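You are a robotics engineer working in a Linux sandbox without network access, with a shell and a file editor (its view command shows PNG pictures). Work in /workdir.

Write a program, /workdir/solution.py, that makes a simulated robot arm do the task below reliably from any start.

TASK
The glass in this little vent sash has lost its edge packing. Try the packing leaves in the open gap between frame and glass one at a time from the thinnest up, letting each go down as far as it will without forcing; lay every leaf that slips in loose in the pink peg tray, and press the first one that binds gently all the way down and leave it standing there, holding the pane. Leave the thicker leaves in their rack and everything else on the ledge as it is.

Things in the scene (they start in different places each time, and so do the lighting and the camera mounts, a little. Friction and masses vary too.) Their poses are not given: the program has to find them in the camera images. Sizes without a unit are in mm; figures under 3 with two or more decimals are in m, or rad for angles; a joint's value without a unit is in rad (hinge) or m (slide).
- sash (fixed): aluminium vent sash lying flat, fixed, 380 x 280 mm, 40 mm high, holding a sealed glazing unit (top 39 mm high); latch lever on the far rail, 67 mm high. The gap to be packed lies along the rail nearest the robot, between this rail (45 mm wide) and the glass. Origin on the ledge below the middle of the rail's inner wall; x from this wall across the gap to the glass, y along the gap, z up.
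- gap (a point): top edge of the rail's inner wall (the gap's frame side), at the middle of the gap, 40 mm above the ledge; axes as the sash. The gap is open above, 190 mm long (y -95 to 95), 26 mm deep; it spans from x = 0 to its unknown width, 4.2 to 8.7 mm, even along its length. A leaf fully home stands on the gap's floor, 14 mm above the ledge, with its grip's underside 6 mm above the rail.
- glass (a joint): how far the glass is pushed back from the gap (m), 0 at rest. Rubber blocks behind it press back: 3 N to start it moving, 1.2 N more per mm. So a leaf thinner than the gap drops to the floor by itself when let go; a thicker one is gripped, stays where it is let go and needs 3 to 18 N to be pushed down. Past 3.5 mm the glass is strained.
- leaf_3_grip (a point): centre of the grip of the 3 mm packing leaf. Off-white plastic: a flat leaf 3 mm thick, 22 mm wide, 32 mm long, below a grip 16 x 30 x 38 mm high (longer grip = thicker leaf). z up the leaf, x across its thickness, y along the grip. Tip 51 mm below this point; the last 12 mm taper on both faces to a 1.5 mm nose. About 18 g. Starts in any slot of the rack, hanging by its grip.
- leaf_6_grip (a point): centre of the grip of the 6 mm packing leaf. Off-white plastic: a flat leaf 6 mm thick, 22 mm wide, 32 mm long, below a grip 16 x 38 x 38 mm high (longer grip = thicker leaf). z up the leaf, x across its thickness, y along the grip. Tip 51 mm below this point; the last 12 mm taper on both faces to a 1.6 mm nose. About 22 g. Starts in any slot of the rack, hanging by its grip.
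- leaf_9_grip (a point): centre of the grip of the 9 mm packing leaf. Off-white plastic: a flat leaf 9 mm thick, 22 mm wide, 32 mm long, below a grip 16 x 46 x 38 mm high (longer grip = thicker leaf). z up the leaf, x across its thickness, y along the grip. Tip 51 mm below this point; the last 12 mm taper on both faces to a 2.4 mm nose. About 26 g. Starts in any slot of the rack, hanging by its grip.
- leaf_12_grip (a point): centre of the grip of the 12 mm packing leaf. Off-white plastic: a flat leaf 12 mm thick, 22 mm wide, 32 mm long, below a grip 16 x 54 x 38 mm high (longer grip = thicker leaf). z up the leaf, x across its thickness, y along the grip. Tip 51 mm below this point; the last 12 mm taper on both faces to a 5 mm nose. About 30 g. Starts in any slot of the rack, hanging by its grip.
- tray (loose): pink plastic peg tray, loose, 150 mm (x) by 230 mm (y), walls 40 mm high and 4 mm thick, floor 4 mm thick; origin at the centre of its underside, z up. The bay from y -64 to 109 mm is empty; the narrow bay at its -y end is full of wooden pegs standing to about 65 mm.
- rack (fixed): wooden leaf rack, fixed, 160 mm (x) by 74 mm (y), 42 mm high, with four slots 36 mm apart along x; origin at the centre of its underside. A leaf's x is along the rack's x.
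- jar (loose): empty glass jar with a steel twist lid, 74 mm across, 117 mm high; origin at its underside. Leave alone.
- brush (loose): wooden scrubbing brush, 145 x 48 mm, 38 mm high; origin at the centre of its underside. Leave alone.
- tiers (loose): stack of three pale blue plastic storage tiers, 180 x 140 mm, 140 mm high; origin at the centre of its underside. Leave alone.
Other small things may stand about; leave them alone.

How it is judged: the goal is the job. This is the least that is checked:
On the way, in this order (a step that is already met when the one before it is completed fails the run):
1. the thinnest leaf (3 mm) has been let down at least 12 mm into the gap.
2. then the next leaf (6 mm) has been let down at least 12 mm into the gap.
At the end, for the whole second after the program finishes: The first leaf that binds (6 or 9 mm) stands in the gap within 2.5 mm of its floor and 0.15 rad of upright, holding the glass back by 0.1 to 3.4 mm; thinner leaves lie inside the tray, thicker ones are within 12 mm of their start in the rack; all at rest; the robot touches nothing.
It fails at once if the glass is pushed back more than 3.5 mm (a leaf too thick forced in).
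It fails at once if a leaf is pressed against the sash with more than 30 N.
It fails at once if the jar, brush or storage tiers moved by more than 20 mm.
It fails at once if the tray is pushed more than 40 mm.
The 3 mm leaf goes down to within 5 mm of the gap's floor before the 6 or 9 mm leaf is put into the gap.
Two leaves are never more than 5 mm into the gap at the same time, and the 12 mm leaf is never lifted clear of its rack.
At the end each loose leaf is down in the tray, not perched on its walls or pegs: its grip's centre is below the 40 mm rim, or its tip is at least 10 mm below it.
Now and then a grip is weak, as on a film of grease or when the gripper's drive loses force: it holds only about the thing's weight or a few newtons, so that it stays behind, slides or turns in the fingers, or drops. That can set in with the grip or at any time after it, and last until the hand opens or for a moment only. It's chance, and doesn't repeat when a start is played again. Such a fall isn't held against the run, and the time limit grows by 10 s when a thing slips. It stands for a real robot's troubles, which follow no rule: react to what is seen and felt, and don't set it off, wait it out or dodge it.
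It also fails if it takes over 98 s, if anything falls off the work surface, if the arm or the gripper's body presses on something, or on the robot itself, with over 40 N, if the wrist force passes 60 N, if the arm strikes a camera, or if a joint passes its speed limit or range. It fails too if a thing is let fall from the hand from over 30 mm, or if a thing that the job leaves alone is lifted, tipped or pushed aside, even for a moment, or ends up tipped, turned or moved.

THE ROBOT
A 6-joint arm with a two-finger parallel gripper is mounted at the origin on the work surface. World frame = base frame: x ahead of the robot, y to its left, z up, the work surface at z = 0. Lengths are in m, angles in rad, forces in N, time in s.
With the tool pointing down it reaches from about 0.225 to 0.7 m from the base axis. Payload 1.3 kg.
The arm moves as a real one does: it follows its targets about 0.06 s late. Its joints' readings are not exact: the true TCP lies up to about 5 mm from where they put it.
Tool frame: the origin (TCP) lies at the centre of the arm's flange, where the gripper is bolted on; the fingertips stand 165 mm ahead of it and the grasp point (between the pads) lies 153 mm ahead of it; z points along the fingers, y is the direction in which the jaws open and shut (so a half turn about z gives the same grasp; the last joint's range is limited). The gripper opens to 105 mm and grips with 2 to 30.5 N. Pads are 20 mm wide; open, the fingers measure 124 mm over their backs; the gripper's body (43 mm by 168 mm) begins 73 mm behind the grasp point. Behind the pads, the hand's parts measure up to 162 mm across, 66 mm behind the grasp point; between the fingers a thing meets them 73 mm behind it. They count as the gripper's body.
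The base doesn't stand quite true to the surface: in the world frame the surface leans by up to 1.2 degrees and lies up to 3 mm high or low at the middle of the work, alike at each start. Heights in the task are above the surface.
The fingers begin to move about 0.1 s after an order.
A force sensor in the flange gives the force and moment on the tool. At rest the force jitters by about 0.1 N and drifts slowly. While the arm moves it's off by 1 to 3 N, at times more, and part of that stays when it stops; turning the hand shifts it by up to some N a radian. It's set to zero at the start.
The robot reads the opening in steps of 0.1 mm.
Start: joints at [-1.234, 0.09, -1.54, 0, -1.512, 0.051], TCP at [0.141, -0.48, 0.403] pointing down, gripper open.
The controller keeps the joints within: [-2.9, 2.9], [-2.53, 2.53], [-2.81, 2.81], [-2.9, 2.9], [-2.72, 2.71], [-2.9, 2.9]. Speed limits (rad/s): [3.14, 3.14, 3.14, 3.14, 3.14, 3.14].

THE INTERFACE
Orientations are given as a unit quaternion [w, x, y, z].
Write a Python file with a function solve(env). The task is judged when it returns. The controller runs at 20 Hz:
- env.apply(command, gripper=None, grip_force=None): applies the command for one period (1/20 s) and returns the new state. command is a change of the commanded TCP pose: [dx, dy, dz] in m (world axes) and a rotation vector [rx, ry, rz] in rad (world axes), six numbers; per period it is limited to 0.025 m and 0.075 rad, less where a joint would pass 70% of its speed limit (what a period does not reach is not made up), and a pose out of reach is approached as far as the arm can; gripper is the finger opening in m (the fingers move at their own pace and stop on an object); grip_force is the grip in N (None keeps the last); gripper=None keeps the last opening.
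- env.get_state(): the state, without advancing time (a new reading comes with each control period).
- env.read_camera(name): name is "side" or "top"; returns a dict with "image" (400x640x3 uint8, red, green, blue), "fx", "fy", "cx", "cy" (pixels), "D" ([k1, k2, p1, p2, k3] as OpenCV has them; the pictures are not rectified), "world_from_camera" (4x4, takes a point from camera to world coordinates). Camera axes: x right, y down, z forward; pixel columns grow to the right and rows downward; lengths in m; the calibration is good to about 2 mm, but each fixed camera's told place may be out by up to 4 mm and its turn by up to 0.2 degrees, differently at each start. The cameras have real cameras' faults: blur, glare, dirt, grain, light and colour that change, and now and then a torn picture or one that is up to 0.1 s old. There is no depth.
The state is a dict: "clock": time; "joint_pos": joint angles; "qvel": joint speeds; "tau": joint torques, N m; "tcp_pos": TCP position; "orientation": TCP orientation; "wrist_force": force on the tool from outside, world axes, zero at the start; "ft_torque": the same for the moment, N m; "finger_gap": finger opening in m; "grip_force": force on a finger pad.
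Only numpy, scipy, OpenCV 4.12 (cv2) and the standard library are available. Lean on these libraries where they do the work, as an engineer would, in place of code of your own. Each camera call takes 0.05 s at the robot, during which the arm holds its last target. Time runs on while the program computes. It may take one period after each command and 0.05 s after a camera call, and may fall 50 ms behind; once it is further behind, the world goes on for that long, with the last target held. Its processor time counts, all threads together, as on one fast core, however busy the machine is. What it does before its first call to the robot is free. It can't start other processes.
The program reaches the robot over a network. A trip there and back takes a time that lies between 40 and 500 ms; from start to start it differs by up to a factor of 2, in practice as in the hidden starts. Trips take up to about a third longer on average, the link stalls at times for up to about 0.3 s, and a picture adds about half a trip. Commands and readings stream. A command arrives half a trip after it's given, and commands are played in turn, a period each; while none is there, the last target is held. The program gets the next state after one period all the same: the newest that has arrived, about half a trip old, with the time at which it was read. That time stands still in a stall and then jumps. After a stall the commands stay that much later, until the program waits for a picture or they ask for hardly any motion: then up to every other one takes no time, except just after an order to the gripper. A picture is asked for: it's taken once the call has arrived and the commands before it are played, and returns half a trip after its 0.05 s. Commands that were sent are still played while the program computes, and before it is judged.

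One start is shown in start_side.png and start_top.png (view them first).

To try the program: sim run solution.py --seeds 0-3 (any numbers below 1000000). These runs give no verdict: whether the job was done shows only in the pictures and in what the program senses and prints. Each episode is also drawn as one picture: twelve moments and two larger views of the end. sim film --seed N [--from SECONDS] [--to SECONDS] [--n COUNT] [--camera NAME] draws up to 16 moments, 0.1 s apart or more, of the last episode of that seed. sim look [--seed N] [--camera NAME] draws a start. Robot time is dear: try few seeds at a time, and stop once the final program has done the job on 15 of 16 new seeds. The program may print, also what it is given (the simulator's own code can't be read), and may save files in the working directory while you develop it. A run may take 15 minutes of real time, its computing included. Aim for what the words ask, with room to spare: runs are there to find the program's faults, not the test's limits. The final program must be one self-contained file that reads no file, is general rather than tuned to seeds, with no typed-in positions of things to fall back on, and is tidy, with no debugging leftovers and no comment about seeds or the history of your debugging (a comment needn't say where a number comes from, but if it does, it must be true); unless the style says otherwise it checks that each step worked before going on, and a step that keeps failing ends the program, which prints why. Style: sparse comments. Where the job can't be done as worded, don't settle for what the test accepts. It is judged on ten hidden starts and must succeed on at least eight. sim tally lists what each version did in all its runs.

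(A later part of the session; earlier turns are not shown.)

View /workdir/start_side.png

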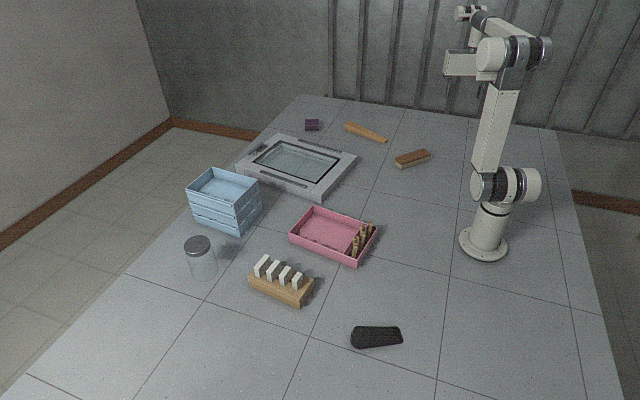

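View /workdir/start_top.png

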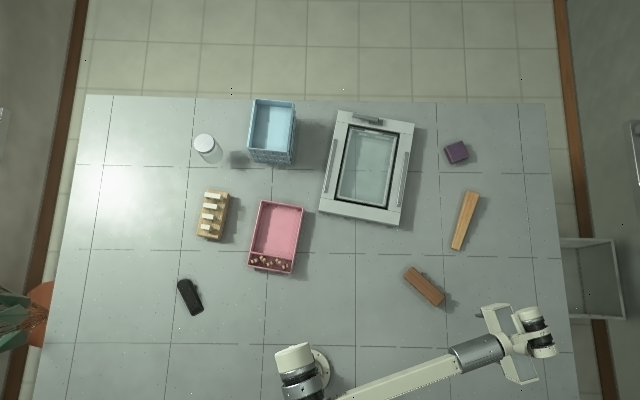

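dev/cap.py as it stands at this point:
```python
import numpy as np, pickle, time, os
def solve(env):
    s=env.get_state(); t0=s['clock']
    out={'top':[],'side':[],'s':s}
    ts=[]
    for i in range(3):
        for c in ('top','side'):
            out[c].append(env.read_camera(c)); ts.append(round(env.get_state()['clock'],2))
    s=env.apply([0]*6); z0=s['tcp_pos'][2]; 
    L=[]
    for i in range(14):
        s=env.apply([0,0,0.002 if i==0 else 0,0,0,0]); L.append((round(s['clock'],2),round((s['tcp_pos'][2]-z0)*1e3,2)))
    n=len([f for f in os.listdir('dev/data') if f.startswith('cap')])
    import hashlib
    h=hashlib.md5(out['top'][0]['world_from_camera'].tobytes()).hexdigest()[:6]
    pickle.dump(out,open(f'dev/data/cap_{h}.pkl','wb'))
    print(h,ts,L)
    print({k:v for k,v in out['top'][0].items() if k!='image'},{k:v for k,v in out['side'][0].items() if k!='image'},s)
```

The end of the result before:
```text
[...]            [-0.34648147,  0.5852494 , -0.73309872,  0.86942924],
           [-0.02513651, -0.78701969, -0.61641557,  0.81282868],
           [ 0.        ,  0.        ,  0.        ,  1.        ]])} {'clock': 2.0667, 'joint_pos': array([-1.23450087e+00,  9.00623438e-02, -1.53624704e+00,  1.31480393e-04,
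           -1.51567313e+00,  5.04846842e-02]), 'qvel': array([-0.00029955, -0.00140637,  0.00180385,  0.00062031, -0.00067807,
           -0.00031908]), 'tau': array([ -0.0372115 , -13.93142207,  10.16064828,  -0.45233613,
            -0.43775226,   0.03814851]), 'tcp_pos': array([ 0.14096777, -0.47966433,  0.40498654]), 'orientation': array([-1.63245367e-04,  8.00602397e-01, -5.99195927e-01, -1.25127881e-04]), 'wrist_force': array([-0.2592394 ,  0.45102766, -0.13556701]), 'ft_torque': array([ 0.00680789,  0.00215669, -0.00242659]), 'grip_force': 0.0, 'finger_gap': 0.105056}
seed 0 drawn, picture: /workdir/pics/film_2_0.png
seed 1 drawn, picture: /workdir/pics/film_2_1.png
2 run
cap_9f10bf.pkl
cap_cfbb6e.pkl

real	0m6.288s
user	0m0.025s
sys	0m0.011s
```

```bash
cd /workdir; cat > dev/cap.py <<'E'
import numpy as np, pickle, hashlib
def solve(env):
    out={'top':[],'side':[]}
    ts=[]
    for i in range(3):
        for c in ('top','side'):
            out[c].append(env.read_camera(c)); ts.append(round(env.get_state()['clock'],2))
    h=hashlib.md5(out['top'][0]['world_from_camera'].tobytes()).hexdigest()[:6]
    pickle.dump(out,open(f'dev/data/cap_{h}.pkl','wb'))
    print(h,ts)
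E
sim run dev/cap.py --seeds 2-15 | grep -A0 -E '^\s+[0-9a-f]{6} \['
```

```text
    a1bd31 [0.22, 0.34, 0.52, 0.67, 0.81, 0.97]
--
    3a919f [0.15, 0.35, 0.56, 0.75, 0.97, 1.18]
--
    35b051 [0.12, 0.26, 0.41, 0.57, 0.72, 0.88]
--
    77cf1a [0.12, 0.49, 0.68, 0.87, 1.05, 1.26]
--
    178686 [0.14, 0.37, 0.54, 0.72, 0.89, 1.22]
--
    9b6367 [0.12, 0.29, 0.45, 0.61, 0.78, 0.94]
--
    1e39bd [0.18, 0.41, 0.61, 0.81, 1.01, 1.2]
--
    06f742 [0.16, 0.38, 0.57, 0.82, 1.03, 1.25]
--
    51a51e [0.16, 0.38, 0.6, 0.84, 1.1, 1.32]
--
    a7e042 [0.16, 0.35, 0.62, 0.82, 1.02, 1.26]
--
    b595f1 [0.12, 0.31, 0.49, 0.69, 0.87, 1.05]
--
    411372 [0.12, 0.33, 0.52, 0.72, 0.92, 1.09]
--
    41a231 [0.13, 0.33, 0.49, 0.68, 0.85, 1.03]
--
    d284f5 [0.15, 0.33, 0.51, 0.69, 0.87, 1.05]
```

```bash
cd /workdir; cat > dev/util.py <<'E'
import numpy as np, cv2, pickle, glob, os
def load():
    fs=sorted(glob.glob('/workdir/dev/data/cap_*.pkl'),key=os.path.getmtime)
    return [pickle.load(open(f,'rb')) for f in fs]
def proj(c,P):
    T=c['world_from_camera']; Q=(P-T[:3,3])@T[:3,:3]
    x,y=Q[...,0]/Q[...,2],Q[...,1]/Q[...,2]; k1,k2,p1,p2,k3=c['D']; r=x*x+y*y
    f=1+r*(k1+r*(k2+r*k3))
    return np.stack([c['fx']*(x*f+2*p1*x*y+p2*(r+2*x*x))+c['cx'],c['fy']*(y*f+p1*(r+2*y*y)+2*p2*x*y)+c['cy']],-1)
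def ortho(c,img,z,xr,yr,res):
    xs=np.arange(xr[1],xr[0],-res); ys=np.arange(yr[1],yr[0],-res)
    X,Y=np.meshgrid(xs,ys,indexing='ij'); uv=proj(c,np.stack([X,Y,X*0+z],-1)).astype(np.float32)
    return cv2.remap(img,uv[...,0],uv[...,1],cv2.INTER_CUBIC)
def med(fr): return np.median([f['image'] for f in fr],0).astype(np.uint8)
E
cd dev; python3 -c "
from util import *
D=load()
for cam in ('top','side'):
  ims=[ortho(d[cam][0],med(d[cam]),.04,(.15,.9),(-.4,.55),.002)[...,::-1] for d in D]
  cv2.imwrite(f'/tmp/{cam}.png',np.vstack([np.hstack(ims[i:i+4]) for i in range(0,16,4)]))
"
```

View /tmp/top.png

View /tmp/side.png

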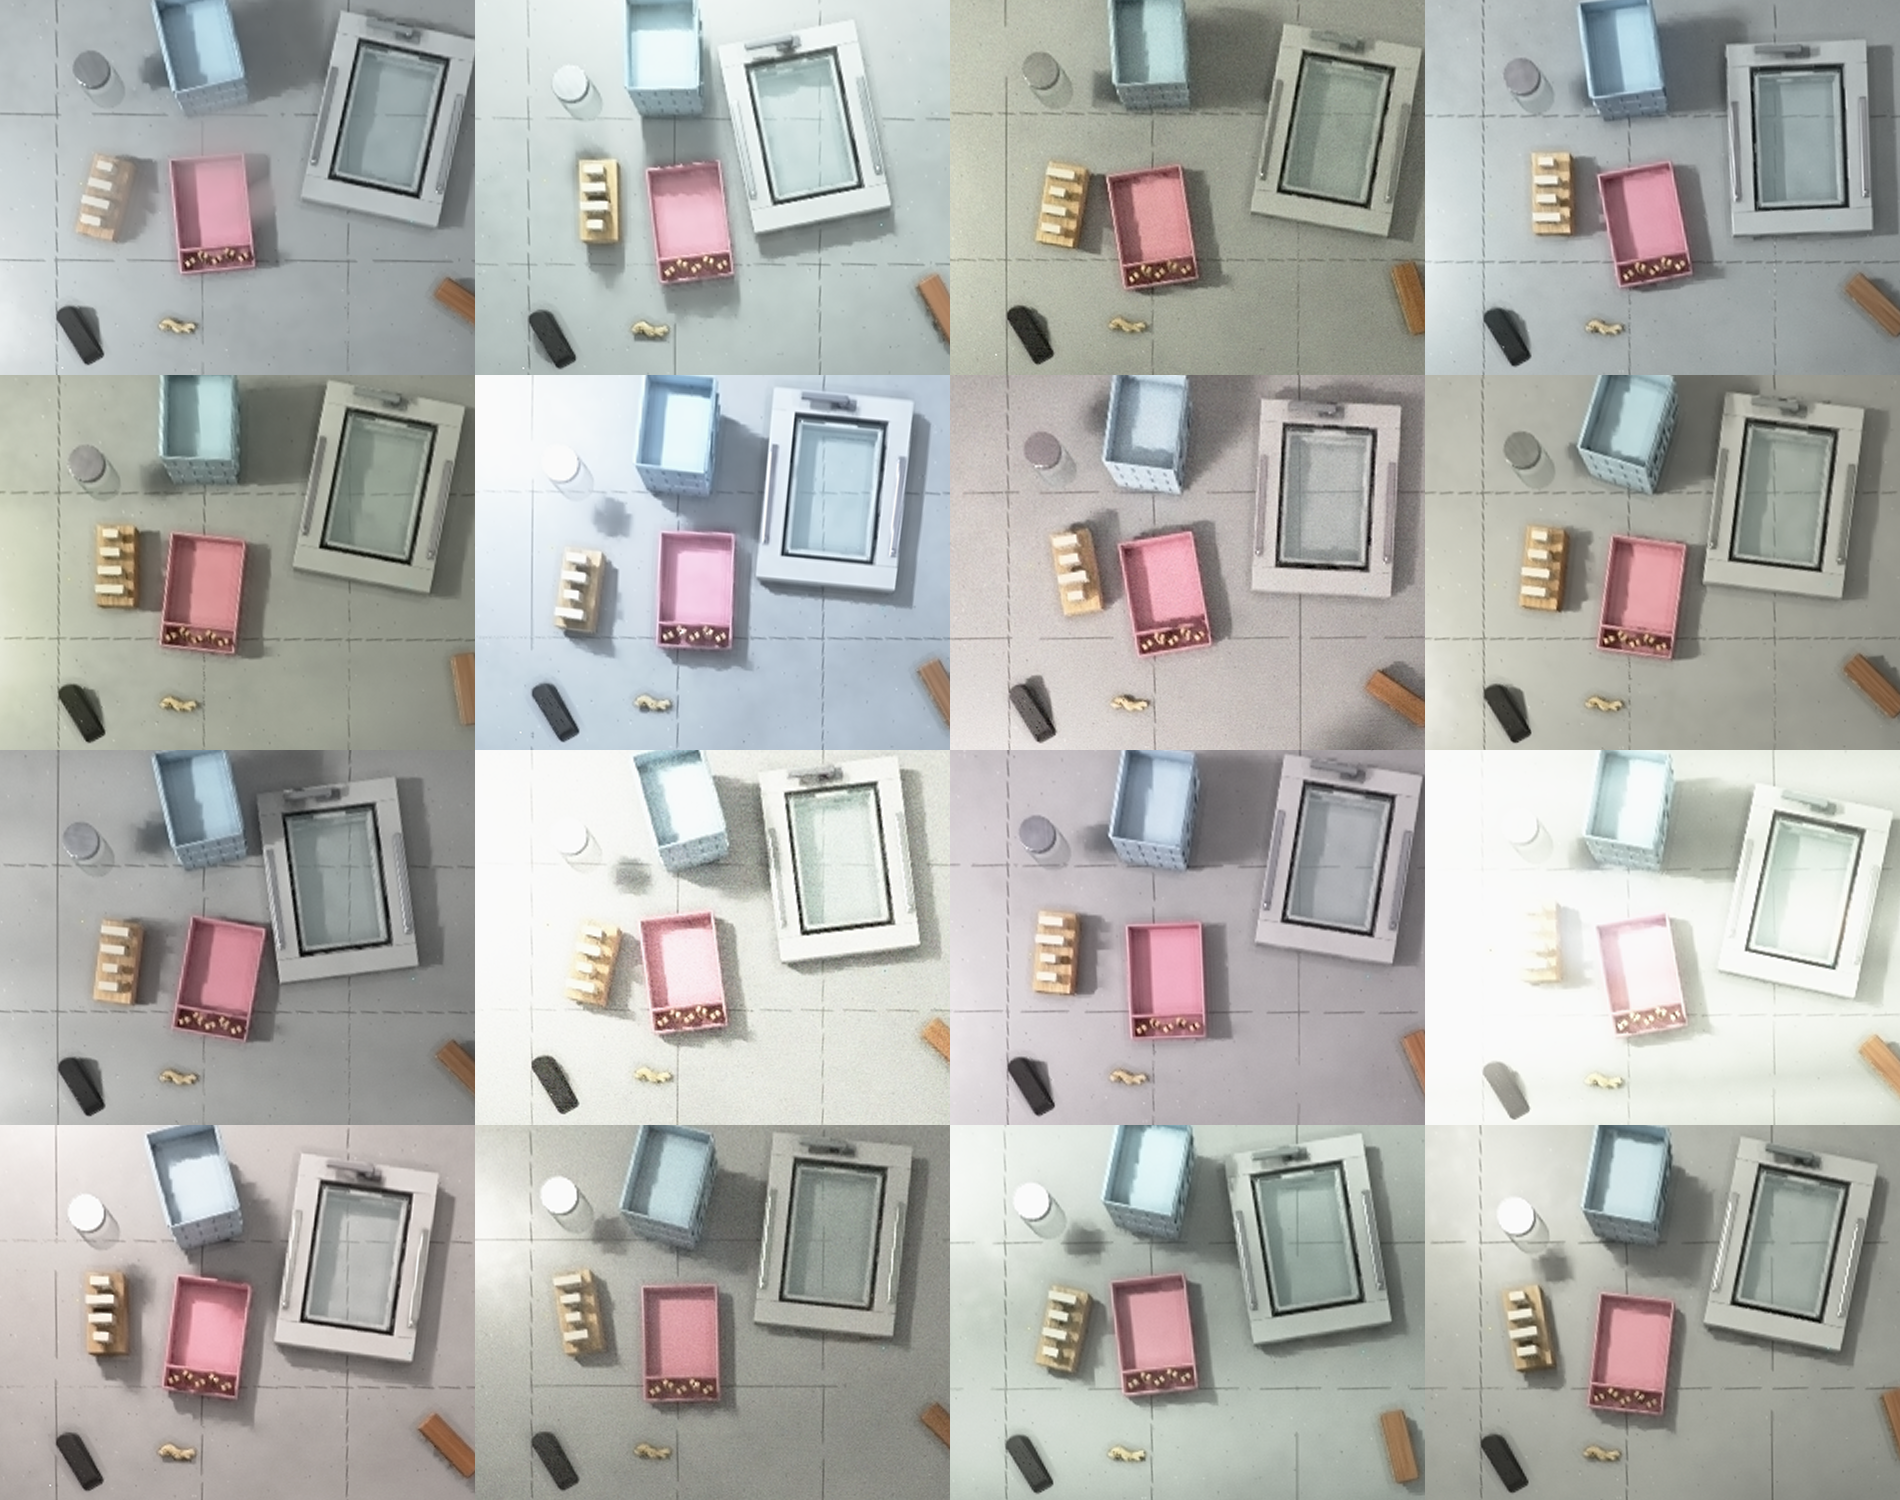

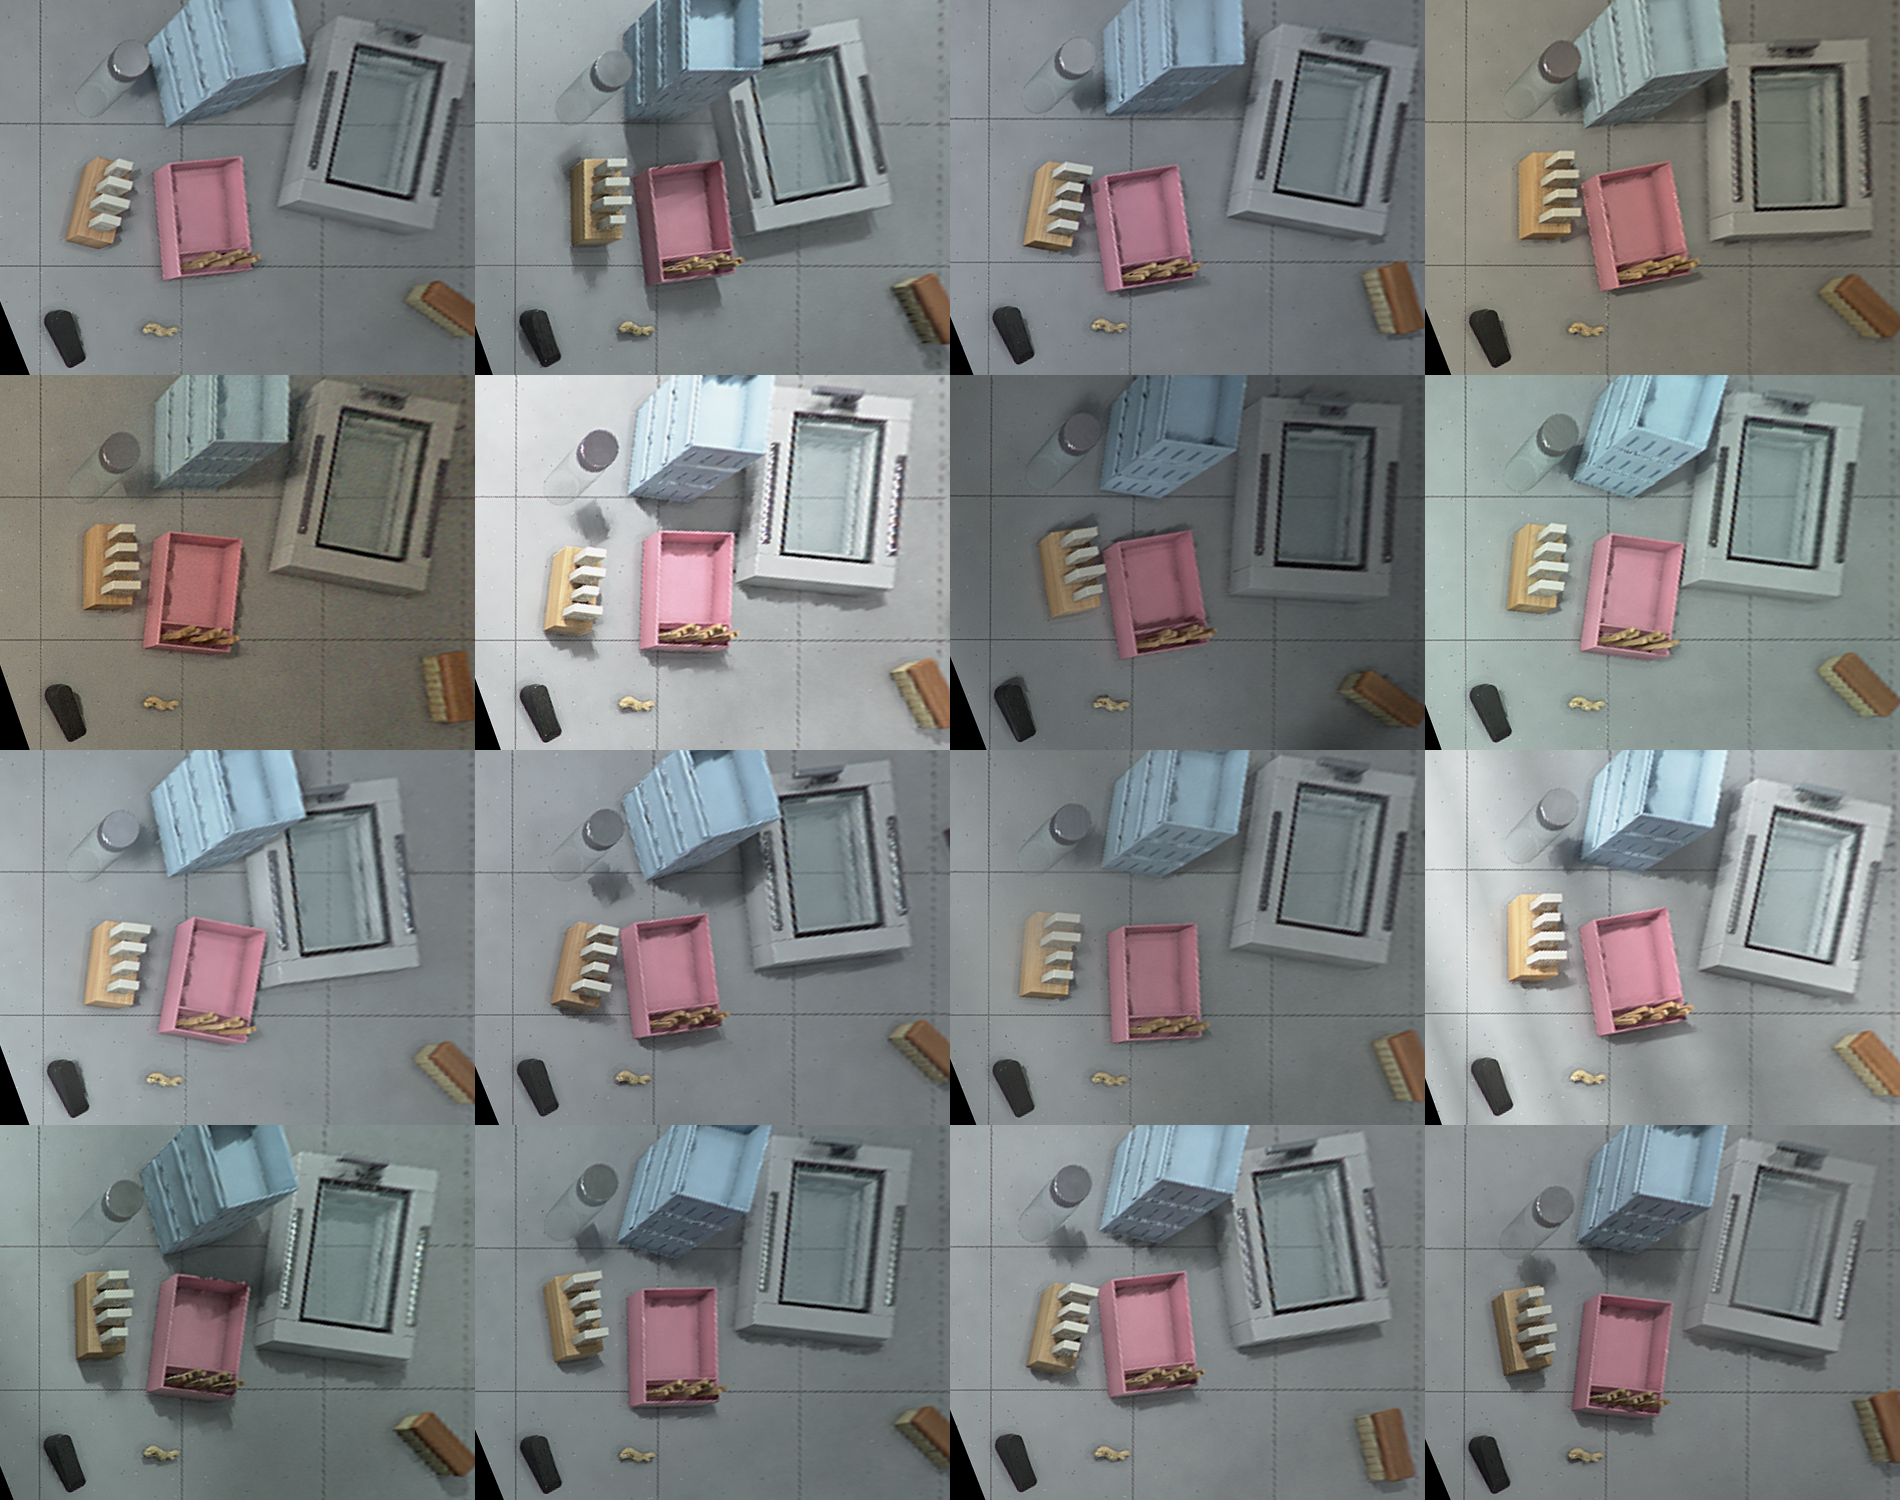

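```bash
cd /workdir/dev; python3 -c "
from util import *
D=load()
rows=[]
for cam in ('top','side'):
  r=[]
  for i in (0,1,6,9,11):
    d=D[i]; u=proj(d[cam][0],np.array([.5,.32,.05])).astype(int); im=med(d[cam])
    r.append(cv2.resize(im[u[1]-45:u[1]+45,u[0]-45:u[0]+45,::-1],None,fx=4.4,fy=4.4,interpolation=cv2.INTER_CUBIC))
  rows.append(np.hstack(r))
cv2.imwrite('/tmp/a.png',np.vstack(rows))
ims=[ortho(D[i][c][0],med(D[i][c]),.04,(.38,.88),(-.4,-.0),.0008)[...,::-1] for c in ('top','side') for i in (3,7,10)]
cv2.imwrite('/tmp/b.png',np.vstack([np.hstack(ims[:3]),np.hstack(ims[3:])]))
"
```

View /tmp/a.png

View /tmp/b.png

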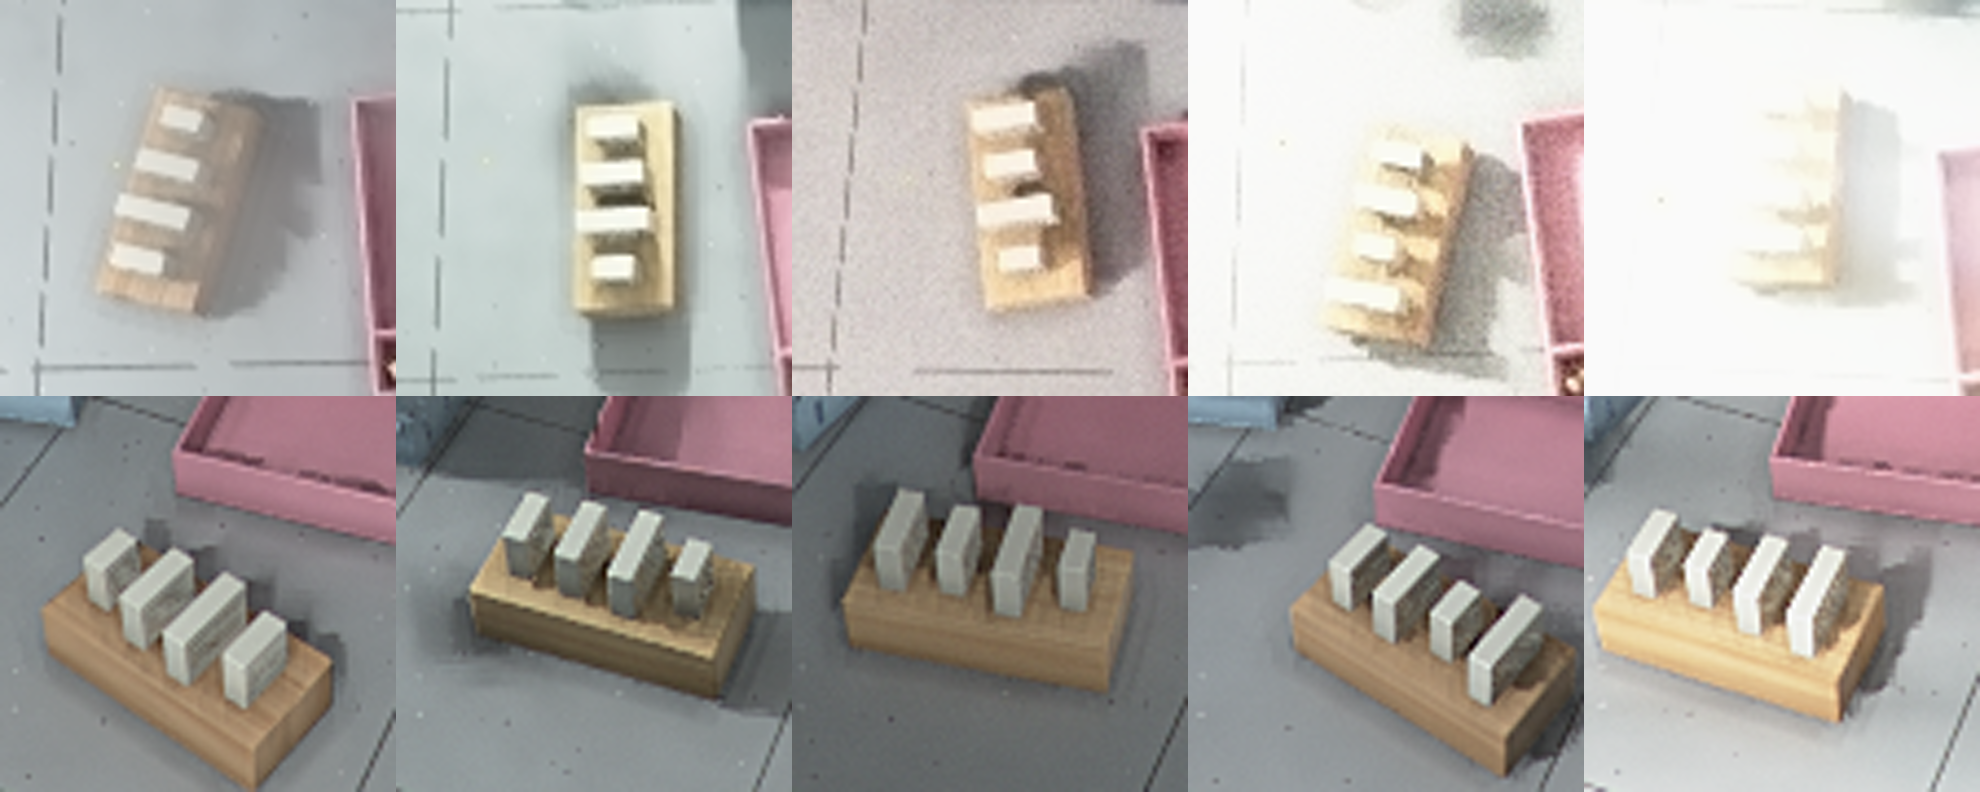

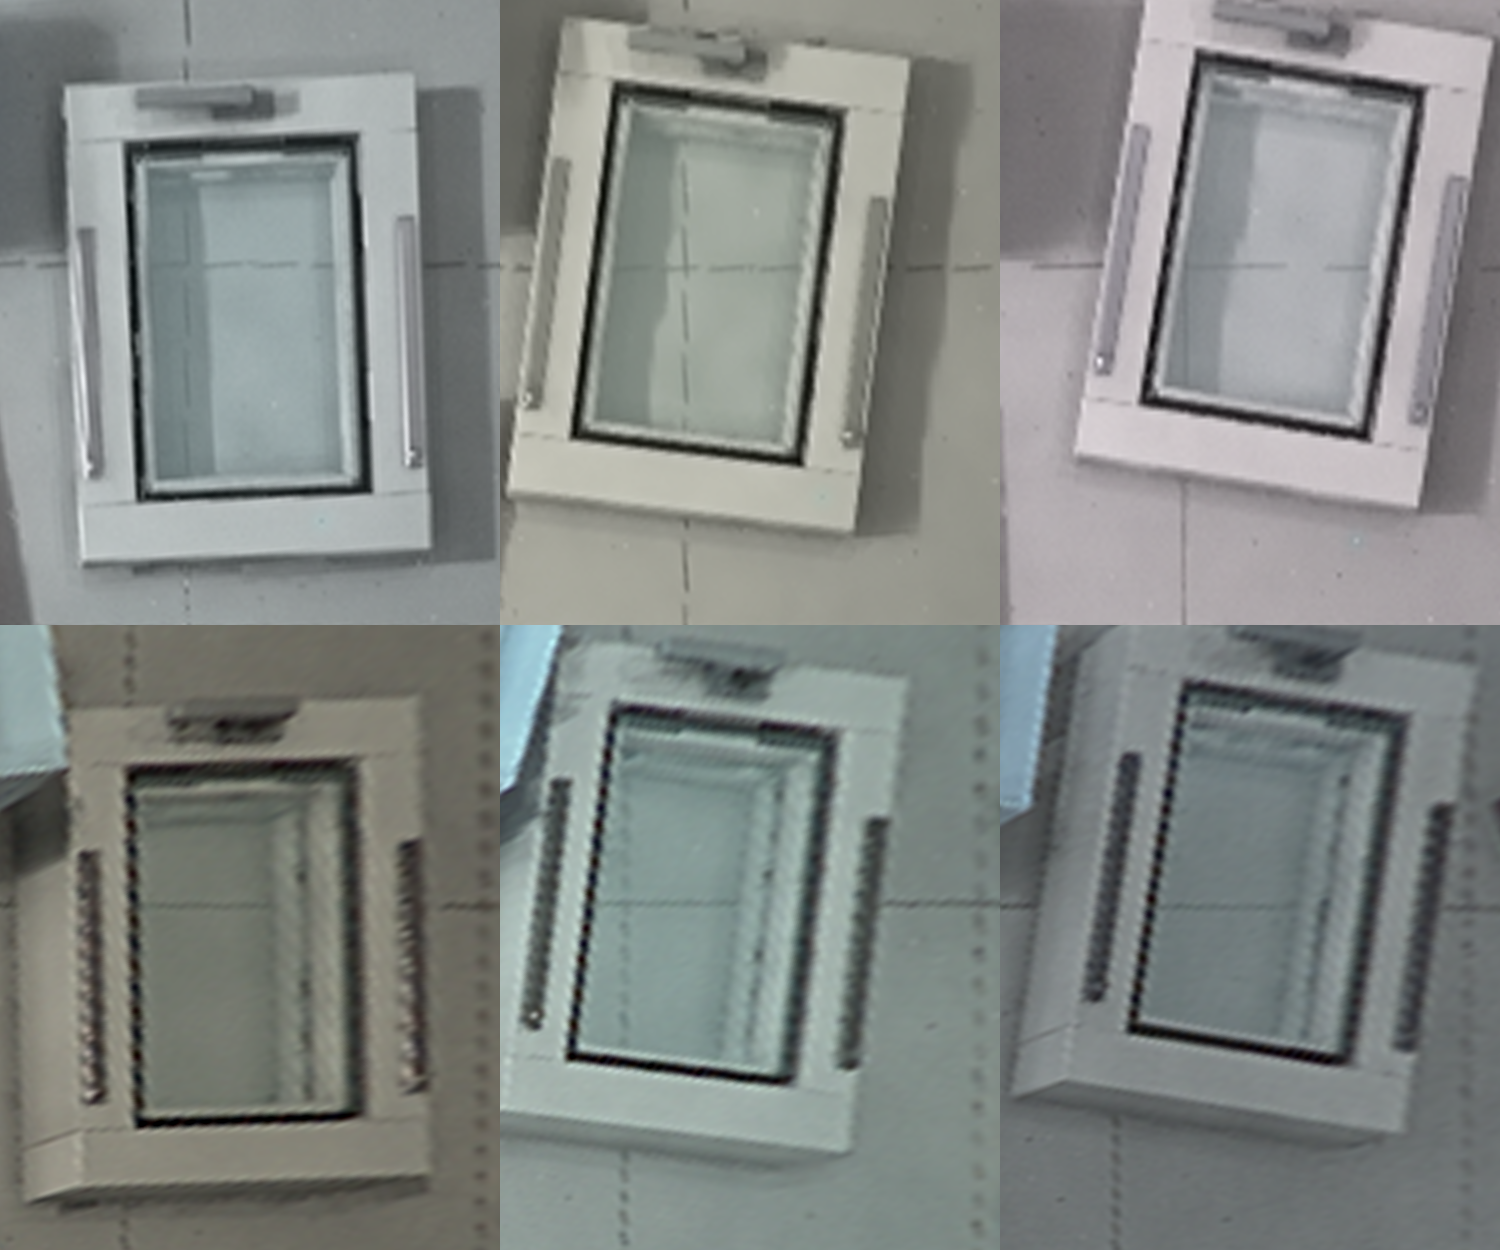

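```bash
cd /workdir/dev; cat > vis.py <<'E'
import itertools
from collections import namedtuple

import cv2
import numpy as np
from scipy.optimize import linear_sum_assignment, minimize
from scipy.spatial.transform import Rotation

cv2.setNumThreads(1)

MM = 1e-3
UP = np.array([0.0, 0.0, 1.0])

GRIP_LENGTH = {3: 30 * MM, 6: 38 * MM, 9: 46 * MM, 12: 54 * MM}
GRIP_WIDTH, GRIP_HEIGHT, LEAF_HEIGHT = 16 * MM, 38 * MM, 70 * MM
RACK_SIZE = np.array([160, 74, 42]) * MM
SLOTS = np.array([-54, -18, 18, 54]) * MM
TRAY_SIZE = np.array([150, 230, 40]) * MM
OPENING = np.array([290, 190]) * MM
RAIL_TOP, RAIL_WIDTH, GAP_DEPTH = 40 * MM, 45 * MM, 26 * MM

MAP_ORIGIN, MAP_STEP, MAP_SHAPE = np.array([0.1, -0.65]), 4 * MM, (230, 325)


class Failure(Exception):
    pass


class Frame:
    """An upright frame on the ledge."""

    def __init__(self, x, y, z, yaw):
        self.params = np.array([x, y, z, yaw], float)
        self.origin, self.yaw = self.params[:3], yaw
        c, s = np.cos(yaw), np.sin(yaw)
        self.axes = np.array([[c, -s, 0], [s, c, 0], [0, 0, 1]])
        self.x, self.y = self.axes[:, 0], self.axes[:, 1]

    def world(self, points):
        return np.asarray(points) @ self.axes.T + self.origin

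    def local(self, points):
        return (np.asarray(points) - self.origin) @ self.axes

    def turned(self):
        return Frame(*self.origin, (self.yaw + 2 * np.pi) % (2 * np.pi) - np.pi)


class View:
    """A white-balanced picture with its calibration."""

    def __init__(self, shots):
        self.cal = shots[0]
        self.pose = np.asarray(self.cal["world_from_camera"])
        stack = [s["image"] for s in shots]
        if len(stack) == 3:
            a, b, c = stack
            stack = [np.maximum(np.minimum(a, b), np.minimum(np.maximum(a, b), c))]
        image = stack[0].astype(np.float32)
        self.ledge = np.median(self.plan(image, 0.0)[20:150:4, 60:-60:4].reshape(-1, 3), axis=0)
        self.rgb = cv2.GaussianBlur(image / self.ledge.astype(np.float32), (0, 0), 0.6)
        r, g, b = cv2.split(self.rgb)
        self.grey = (r + g + b) / 3
        self.wood = np.clip(np.minimum(g - b, 2 * (r - g) + 0.05) / (self.grey + 0.1), 0, 0.2)
        self.pink = np.clip((r - g - 1.5 * np.maximum(g - b, 0)) / (self.grey + 0.1), 0, 0.2)
        self.features = cv2.merge([np.log(self.grey + 0.2), 1.5 * (r - g) / (self.grey + 0.2),
                                   1.5 * (g - b) / (self.grey + 0.2)])

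    def project(self, points):
        q = (points - self.pose[:3, 3]) @ self.pose[:3, :3]
        x, y = q[..., 0] / q[..., 2], q[..., 1] / q[..., 2]
        k1, k2, p1, p2, k3 = self.cal["D"]
        r = np.minimum(x * x + y * y, 1.5)
        radial = 1 + r * (k1 + r * (k2 + r * k3))
        u = x * radial + 2 * p1 * x * y + p2 * (r + 2 * x * x)
        v = y * radial + p1 * (r + 2 * y * y) + 2 * p2 * x * y
        return np.stack([self.cal["fx"] * u + self.cal["cx"], self.cal["fy"] * v + self.cal["cy"]], -1)

    def sample(self, image, pixels):
        pixels = pixels.astype(np.float32)
        return cv2.remap(image, pixels[..., 0], pixels[..., 1], cv2.INTER_LINEAR,
                         borderMode=cv2.BORDER_REPLICATE)

    def plan(self, image, height):
        """The image as a map of the level at the given height; rows are x, columns y."""
        xy = np.indices(MAP_SHAPE).transpose(1, 2, 0) * MAP_STEP + MAP_ORIGIN
        return self.sample(image, self.project(np.dstack([xy, np.full(MAP_SHAPE, height)])))


def search(layers, reach, count=1):
    """Best frames for a set of (map, template function) pairs, over half a turn."""
    n = int(reach / MAP_STEP)
    gx, gy = np.mgrid[-n:n + 1, -n:n + 1] * MAP_STEP
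    yaws = np.arange(-np.pi / 2, np.pi / 2, np.pi / 36)
    scores = []
    for yaw in yaws:
        x, y = gx * np.cos(yaw) + gy * np.sin(yaw), gy * np.cos(yaw) - gx * np.sin(yaw)
        total = 0
        for plan, template in layers:
            kernel = template(np.abs(x), np.abs(y)).astype(np.float32)
            total = total + cv2.filter2D(plan, -1, kernel / kernel[kernel > 0].sum())
        scores.append(total)
    best, turn = np.max(scores, axis=0), np.argmax(scores, axis=0)
    found = []
    for _ in range(count):
        i, j = np.unravel_index(best.argmax(), best.shape)
        found.append(Frame(*(MAP_ORIGIN + np.array([i, j]) * MAP_STEP), 0.0, yaws[turn[i, j]]))
        cv2.circle(best, (int(j), int(i)), n, -1e3, -1)
    return found


def contrast(inside, around):
    ring = around & ~inside
    return inside / inside.sum() - ring / ring.sum()


def patch(size, margin):
    def template(x, y):
        out = np.maximum(x - size[0] / 2, y - size[1] / 2)
        return contrast(out < 0, out < margin)
    return template


def box(size, centre):
    return np.asarray(centre) - np.asarray(size) / 2, np.asarray(centre) + np.asarray(size) / 2


def box_edges(low, high):
    corners = np.array(list(itertools.product(*zip(low, high))))
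    return [(corners[i], corners[i | bit]) for i in range(8) for bit in (1, 2, 4) if not i & bit]


def outline(size, height):
    low, high = box((size[0], size[1], 0), (0, 0, height))
    return [(a, b) for a, b in box_edges(low, high)[:] if np.any(a != b)][::1]


class Edges:
    """The model edges one camera can see, cut into short pieces."""
    SAMPLES = 5

    def __init__(self, view, frame, edges, solids=(), piece=25 * MM):
        self.view = view
        pieces = []
        for a, b in edges:
            n = int(np.ceil(np.linalg.norm(b - a) / piece))
            steps = (np.arange(n * self.SAMPLES) + 0.5) / (n * self.SAMPLES)
            pieces.append((a + np.outer(steps, b - a)).reshape(n, self.SAMPLES, 3))
        points = np.concatenate(pieces)
        ray = frame.local(view.pose[:3, 3]) - points
        seen = np.ones(points.shape[:2], bool)
        for low, high in solids:
            t = np.stack([(low + 0.2 * MM - points) / ray, (high - 0.2 * MM - points) / ray])
            enter, leave = t.min(0).max(-1), t.max(0).min(-1)
            seen &= (enter > leave) | (leave < 0)
        keep = seen.sum(1) >= 2
        self.points, self.seen = points[keep], seen[keep]
        pixels = view.project(frame.world(self.points))
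        along = pixels[:, -1] - pixels[:, 0]
        length = np.linalg.norm(along, axis=1)
        self.normal = (along[:, ::-1] * [1, -1] / length[:, None])[:, None]
        self.weight = length * self.seen.mean(1) * self.SAMPLES / (self.SAMPLES - 1)
        self.share = (self.seen / self.seen.sum(1, keepdims=True))[..., None]

    def strength(self, frame, span):
        pixels = self.view.project(frame.world(self.points))
        step = (self.view.sample(self.view.features, pixels + span * self.normal)
                - self.view.sample(self.view.features, pixels - span * self.normal))
        return np.linalg.norm((step * self.share).sum(1), axis=1)

    def score(self, frame, span=0.8):
        return self.weight @ np.sqrt(self.strength(frame, span) + 0.02)


def climb(score, frame, step):
    scale = np.array([step, step, step, step / 0.08])
    simplex = np.vstack([np.zeros(4), np.eye(4)])
    fit = minimize(lambda p: -score(Frame(*(frame.params + p * scale))), np.zeros(4), method="Nelder-Mead",
                   options={"initial_simplex": simplex, "xatol": 0.04, "fatol": np.inf, "maxfev": 160})
    return Frame(*(frame.params + fit.x * scale))


def find_sash(views):
    """The frame on the ledge below the middle of the gap's frame side."""
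    def band(x, y):
        out = np.maximum(x - OPENING[0] / 2, y - OPENING[1] / 2)
        return contrast((out < 0) & (out > -10 * MM), (out < 14 * MM) & (out > -24 * MM))

    dark = sum(-v.plan(v.features[..., 0].copy(), RAIL_TOP) for v in views)
    frame = search([(dark, band)], 0.2)[0]
    along = np.linspace(-0.46, 0.46, 40)
    rim, outward = [], []
    for axis, sign in itertools.product((0, 1), (-1, 1)):
        side = np.zeros((len(along), 3))
        side[:, axis], side[:, 1 - axis] = sign * OPENING[axis] / 2, along * OPENING[1 - axis]
        rim.append(side + RAIL_TOP * UP)
        outward.append(sign * np.eye(3)[axis])
    rim, outward = np.array(rim), np.array(outward)[:, None]

    def steps(f, span):
        return np.array([v.sample(v.grey, v.project(f.world(rim + span * outward)))
                         - v.sample(v.grey, v.project(f.world(rim - span * outward))) for v in views])

    for span in (5 * MM, 2 * MM):
        frame = climb(lambda f: steps(f, span).sum(), frame, span)
    if steps(frame, 3 * MM).mean() < 0.08:
        raise Failure("the sash was not found")
    if frame.x @ frame.origin < 0:
        frame = frame.turned()
    return Frame(*frame.world([-OPENING[0] / 2, 0, 0]), frame.yaw)


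def find_tray(views):
    frame = search([(sum(v.plan(v.pink, 30 * MM) for v in views), patch(TRAY_SIZE, 20 * MM))], 0.16)[0]
    solid = box(TRAY_SIZE, (0, 0, TRAY_SIZE[2] / 2))
    for span in (2.5, 1.0):
        models = [Edges(v, frame, box_edges(*solid), [solid]) for v in views]
        frame = climb(lambda f: sum(m.score(f, span) for m in models), frame, 2 * span * MM)
    end = np.dstack(np.meshgrid(np.linspace(-55, 55, 16), np.linspace(75, 105, 6), [35])) * MM

    def pinkness(f):
        return sum(v.sample(v.pink * v.grey, v.project(f.world(end))).mean() for v in views)

    frame = max(frame, frame.turned(), key=pinkness)
    if pinkness(frame) < 0.05:
        raise Failure("the tray was not found")
    return frame


def grip_box(slot, leaf):
    return box((GRIP_WIDTH, GRIP_LENGTH[leaf], GRIP_HEIGHT), (slot, 0, RACK_SIZE[2] + GRIP_HEIGHT / 2))


def find_rack(views):
    """The rack's frame and, for each leaf, the x of its slot."""
    def grips(x, y):
        bars = np.minimum(np.abs(x - SLOTS[2]), np.abs(x - SLOTS[3])) < GRIP_WIDTH / 2
        return contrast(bars & (y < 17 * MM), (x < 72 * MM) & (y < 17 * MM))

    body = box(RACK_SIZE, (0, 0, RACK_SIZE[2] / 2))
    wood = sum(v.plan(v.wood, 35 * MM) for v in views)
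    white = sum(v.plan(v.features[..., 0] - 3 * v.wood, RACK_SIZE[2] + GRIP_HEIGHT) for v in views)
    leaves = list(GRIP_LENGTH)

    def fit(frame, order, span):
        solids = [body] + [grip_box(s, leaf) for s, leaf in zip(SLOTS, order)]
        models = [Edges(v, frame, [e for s in solids for e in box_edges(*s)], solids) for v in views]
        return climb(lambda f: sum(m.score(f, span) for m in models), frame, 2 * span * MM)

    def match(frame, slot, leaf):
        solid = grip_box(slot, leaf)
        solids = [solid] + [grip_box(s, 6) for s in SLOTS if s != slot]
        ends = [(a, b) for a, b in box_edges(*solid) if a[1] == b[1]]
        models = [Edges(v, frame, ends, solids) for v in views]
        return sum(m.score(frame) for m in models) / sum(m.weight.sum() for m in models)

    frame = search([(3 * wood, patch(RACK_SIZE, 20 * MM)), (white, grips)], 0.11)[0]
    frame, order = fit(frame, [6] * 4, 2.0), None
    for _ in range(3):
        table = np.array([[match(frame, s, leaf) for leaf in leaves] for s in SLOTS])
        latest = [leaves[i] for i in linear_sum_assignment(table, maximize=True)[1]]
        if latest == order:
            break
        order = latest
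        frame = fit(frame, order, 0.8)
    find_rack.table = table
    return frame, dict(zip(order, SLOTS))
E
cat > tv.py <<'E'
from util import load,med
from vis import *
import time
D=load(); tiles=[]
for k,d in enumerate(D):
    t=time.process_time()
    V=[View(d['top']),View(d['side'])]; t1=time.process_time()
    s=find_sash(V);t2=time.process_time(); tr=find_tray(V);t3=time.process_time(); r,o=find_rack(V); t4=time.process_time()
    T=find_rack.table; sc=sorted([sum(T[i,p[i]] for i in range(4)) for p in itertools.permutations(range(4))])[::-1]
    f=lambda F:np.round(F.params*[1e3,1e3,1e3,57.3],1)
    print(k,f(s),f(tr),f(r),list(o),round(sc[0]-sc[1],3),np.round([t1-t,t2-t1,t3-t2,t4-t3],2))
    row=[]
    for v,c in zip(V,('top','side')):
        u=v.project(r.world([0,0,.04])).astype(int); S=3 if c=='side' else 3
        im=cv2.resize(med(d[c])[u[1]-40:u[1]+40,u[0]-40:u[0]+40,::-1],None,fx=S,fy=S,interpolation=cv2.INTER_CUBIC)
        solids=[box(RACK_SIZE,(0,0,.021))]+[grip_box(x,l) for l,x in o.items()]
        m=Edges(v,r,[e for q in solids for e in box_edges(*q)],solids)
        for p in v.project(r.world(m.points[m.seen])): 
            q=((p-u+40+.5)*S-.5).round().astype(int); 
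            if 0<=q.min() and q.max()<80*S: im[q[1],q[0]]=(0,0,255)
        row.append(im)
    tiles.append(np.hstack(row))
while len(tiles)%4: tiles.append(tiles[0]*0)
cv2.imwrite('/tmp/a.png',np.vstack([np.hstack(tiles[i:i+4]) for i in range(0,len(tiles),4)]))
E
OMP_NUM_THREADS=1 python3 tv.py
```

View /tmp/a.png

```text
0 [ 523.  -198.    -8.5  -12.2] [469.9 124.4  -3.3 -84.4] [504.4 336.2 -10.4 -14. ] [6, 12, 9, 3] 0.177 [0.06 0.18 0.15 0.37]
1 [ 506.8 -135.8    2.9   11.2] [460.7 116.9  -0.  -82.9] [499.1 301.6   7.2   1.3] [3, 12, 9, 6] 0.138 [0.03 0.16 0.16 0.34]
2 [ 501.2 -196.    -6.   -10.3] [ 479.6  191.3   -5.3 -172.1] [493.  330.1  -3.1 -10. ] [6, 9, 3, 12] 0.199 [0.01 0.15 0.14 0.33]
3 [ 4.815e+02 -2.028e+02 -4.000e-01  2.000e+00] [ 478.4  157.1   -1.4 -167.2] [ 5.146e+02  2.984e+02 -3.000e-01  5.000e-01] [12, 6, 9, 3] 0.155 [0.01 0.15 0.15 0.34]
4 [ 540.4 -180.1   -7.6  -10.9] [506.5 184.6  -3.9 174.7] [522.3 321.4  -3.8  -0.7] [12, 9, 6, 3] 0.181 [0.01 0.15 0.15 0.34]
5 [ 531.1 -155.7   -2.9   -5.5] [472.4 101.2   5.   25. ] [ 4.733e+02  3.444e+02  4.000e-01 -7.700e+00] [12, 3, 9, 6] 0.132 [0.01 0.15 0.15 0.33]
6 [ 512.1 -193.5   -1.    -3.2] [ 488.9  168.6   -0.5 -175.5] [5.108e+02 3.012e+02 4.000e-01 9.800e+00] [3, 12, 6, 9] 0.123 [0.02 0.14 0.13 0.28]
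7 [ 519.3 -149.1   -2.6   -6.9] [468.4 157.4  -1.5 172.1] [519.1 317.5  -2.   -6.4] [9, 12, 6, 3] 0.171 [0.01 0.13 0.13 0.31]
8 [ 4.970e+02 -1.421e+02  3.000e-01  7.100e+00] [448.6 108.9  -4.4  17.5] [474.2 316.1   3.1  -7. ] [6, 3, 9, 12] 0.166 [0.02 0.17 0.17 0.38]
9 [ 542.5 -196.5  -12.7    6.8] [455.5 133.6 -10.8 -82.5] [474.8 316.5 -10.7 -12.2] [12, 3, 9, 6] 0.169 [0.01 0.17 0.15 0.37]
10 [ 543.6 -204.9   -9.7   -9. ] [439.5 118.1  -7.1 -87.3] [496.6 342.9  -6.3  -4.3] [6, 3, 12, 9] 0.151 [0.02 0.17 0.16 0.37]
11 [ 480.6 -179.5   -1.2  -11.9] [455.2 150.2  -2.5 -80.4] [5.296e+02 3.247e+02 2.200e+00 2.000e-01] [12, 9, 3, 6] 0.117 [0.01 0.16 0.14 0.38]
12 [ 494.5 -141.8   -1.5   -8.2] [511.  147.9   4.3 168.1] [526.  339.9  -0.7   1.1] [3, 9, 12, 6] 0.2 [0.02 0.15 0.16 0.37]
13 [ 536.2 -150.6   -3.3   -6. ] [463.2 137.9  -2.8 -88. ] [522.9 344.6   0.9   8.8] [9, 3, 6, 12] 0.14 [0.02 0.17 0.16 0.38]
14 [ 531.7 -186.5    2.1    9. ] [486.1 141.6   2.2 -83.5] [496.4 326.1   4.6 -13. ] [3, 9, 6, 12] 0.207 [0.01 0.17 0.17 0.35]
15 [ 522.6 -152.    -4.2  -11.5] [442.5 137.7  -3.8 -95.7] [494.8 345.6  -0.5   9.9] [6, 12, 9, 3] 0.146 [0.02 0.17 0.15 0.35]
```

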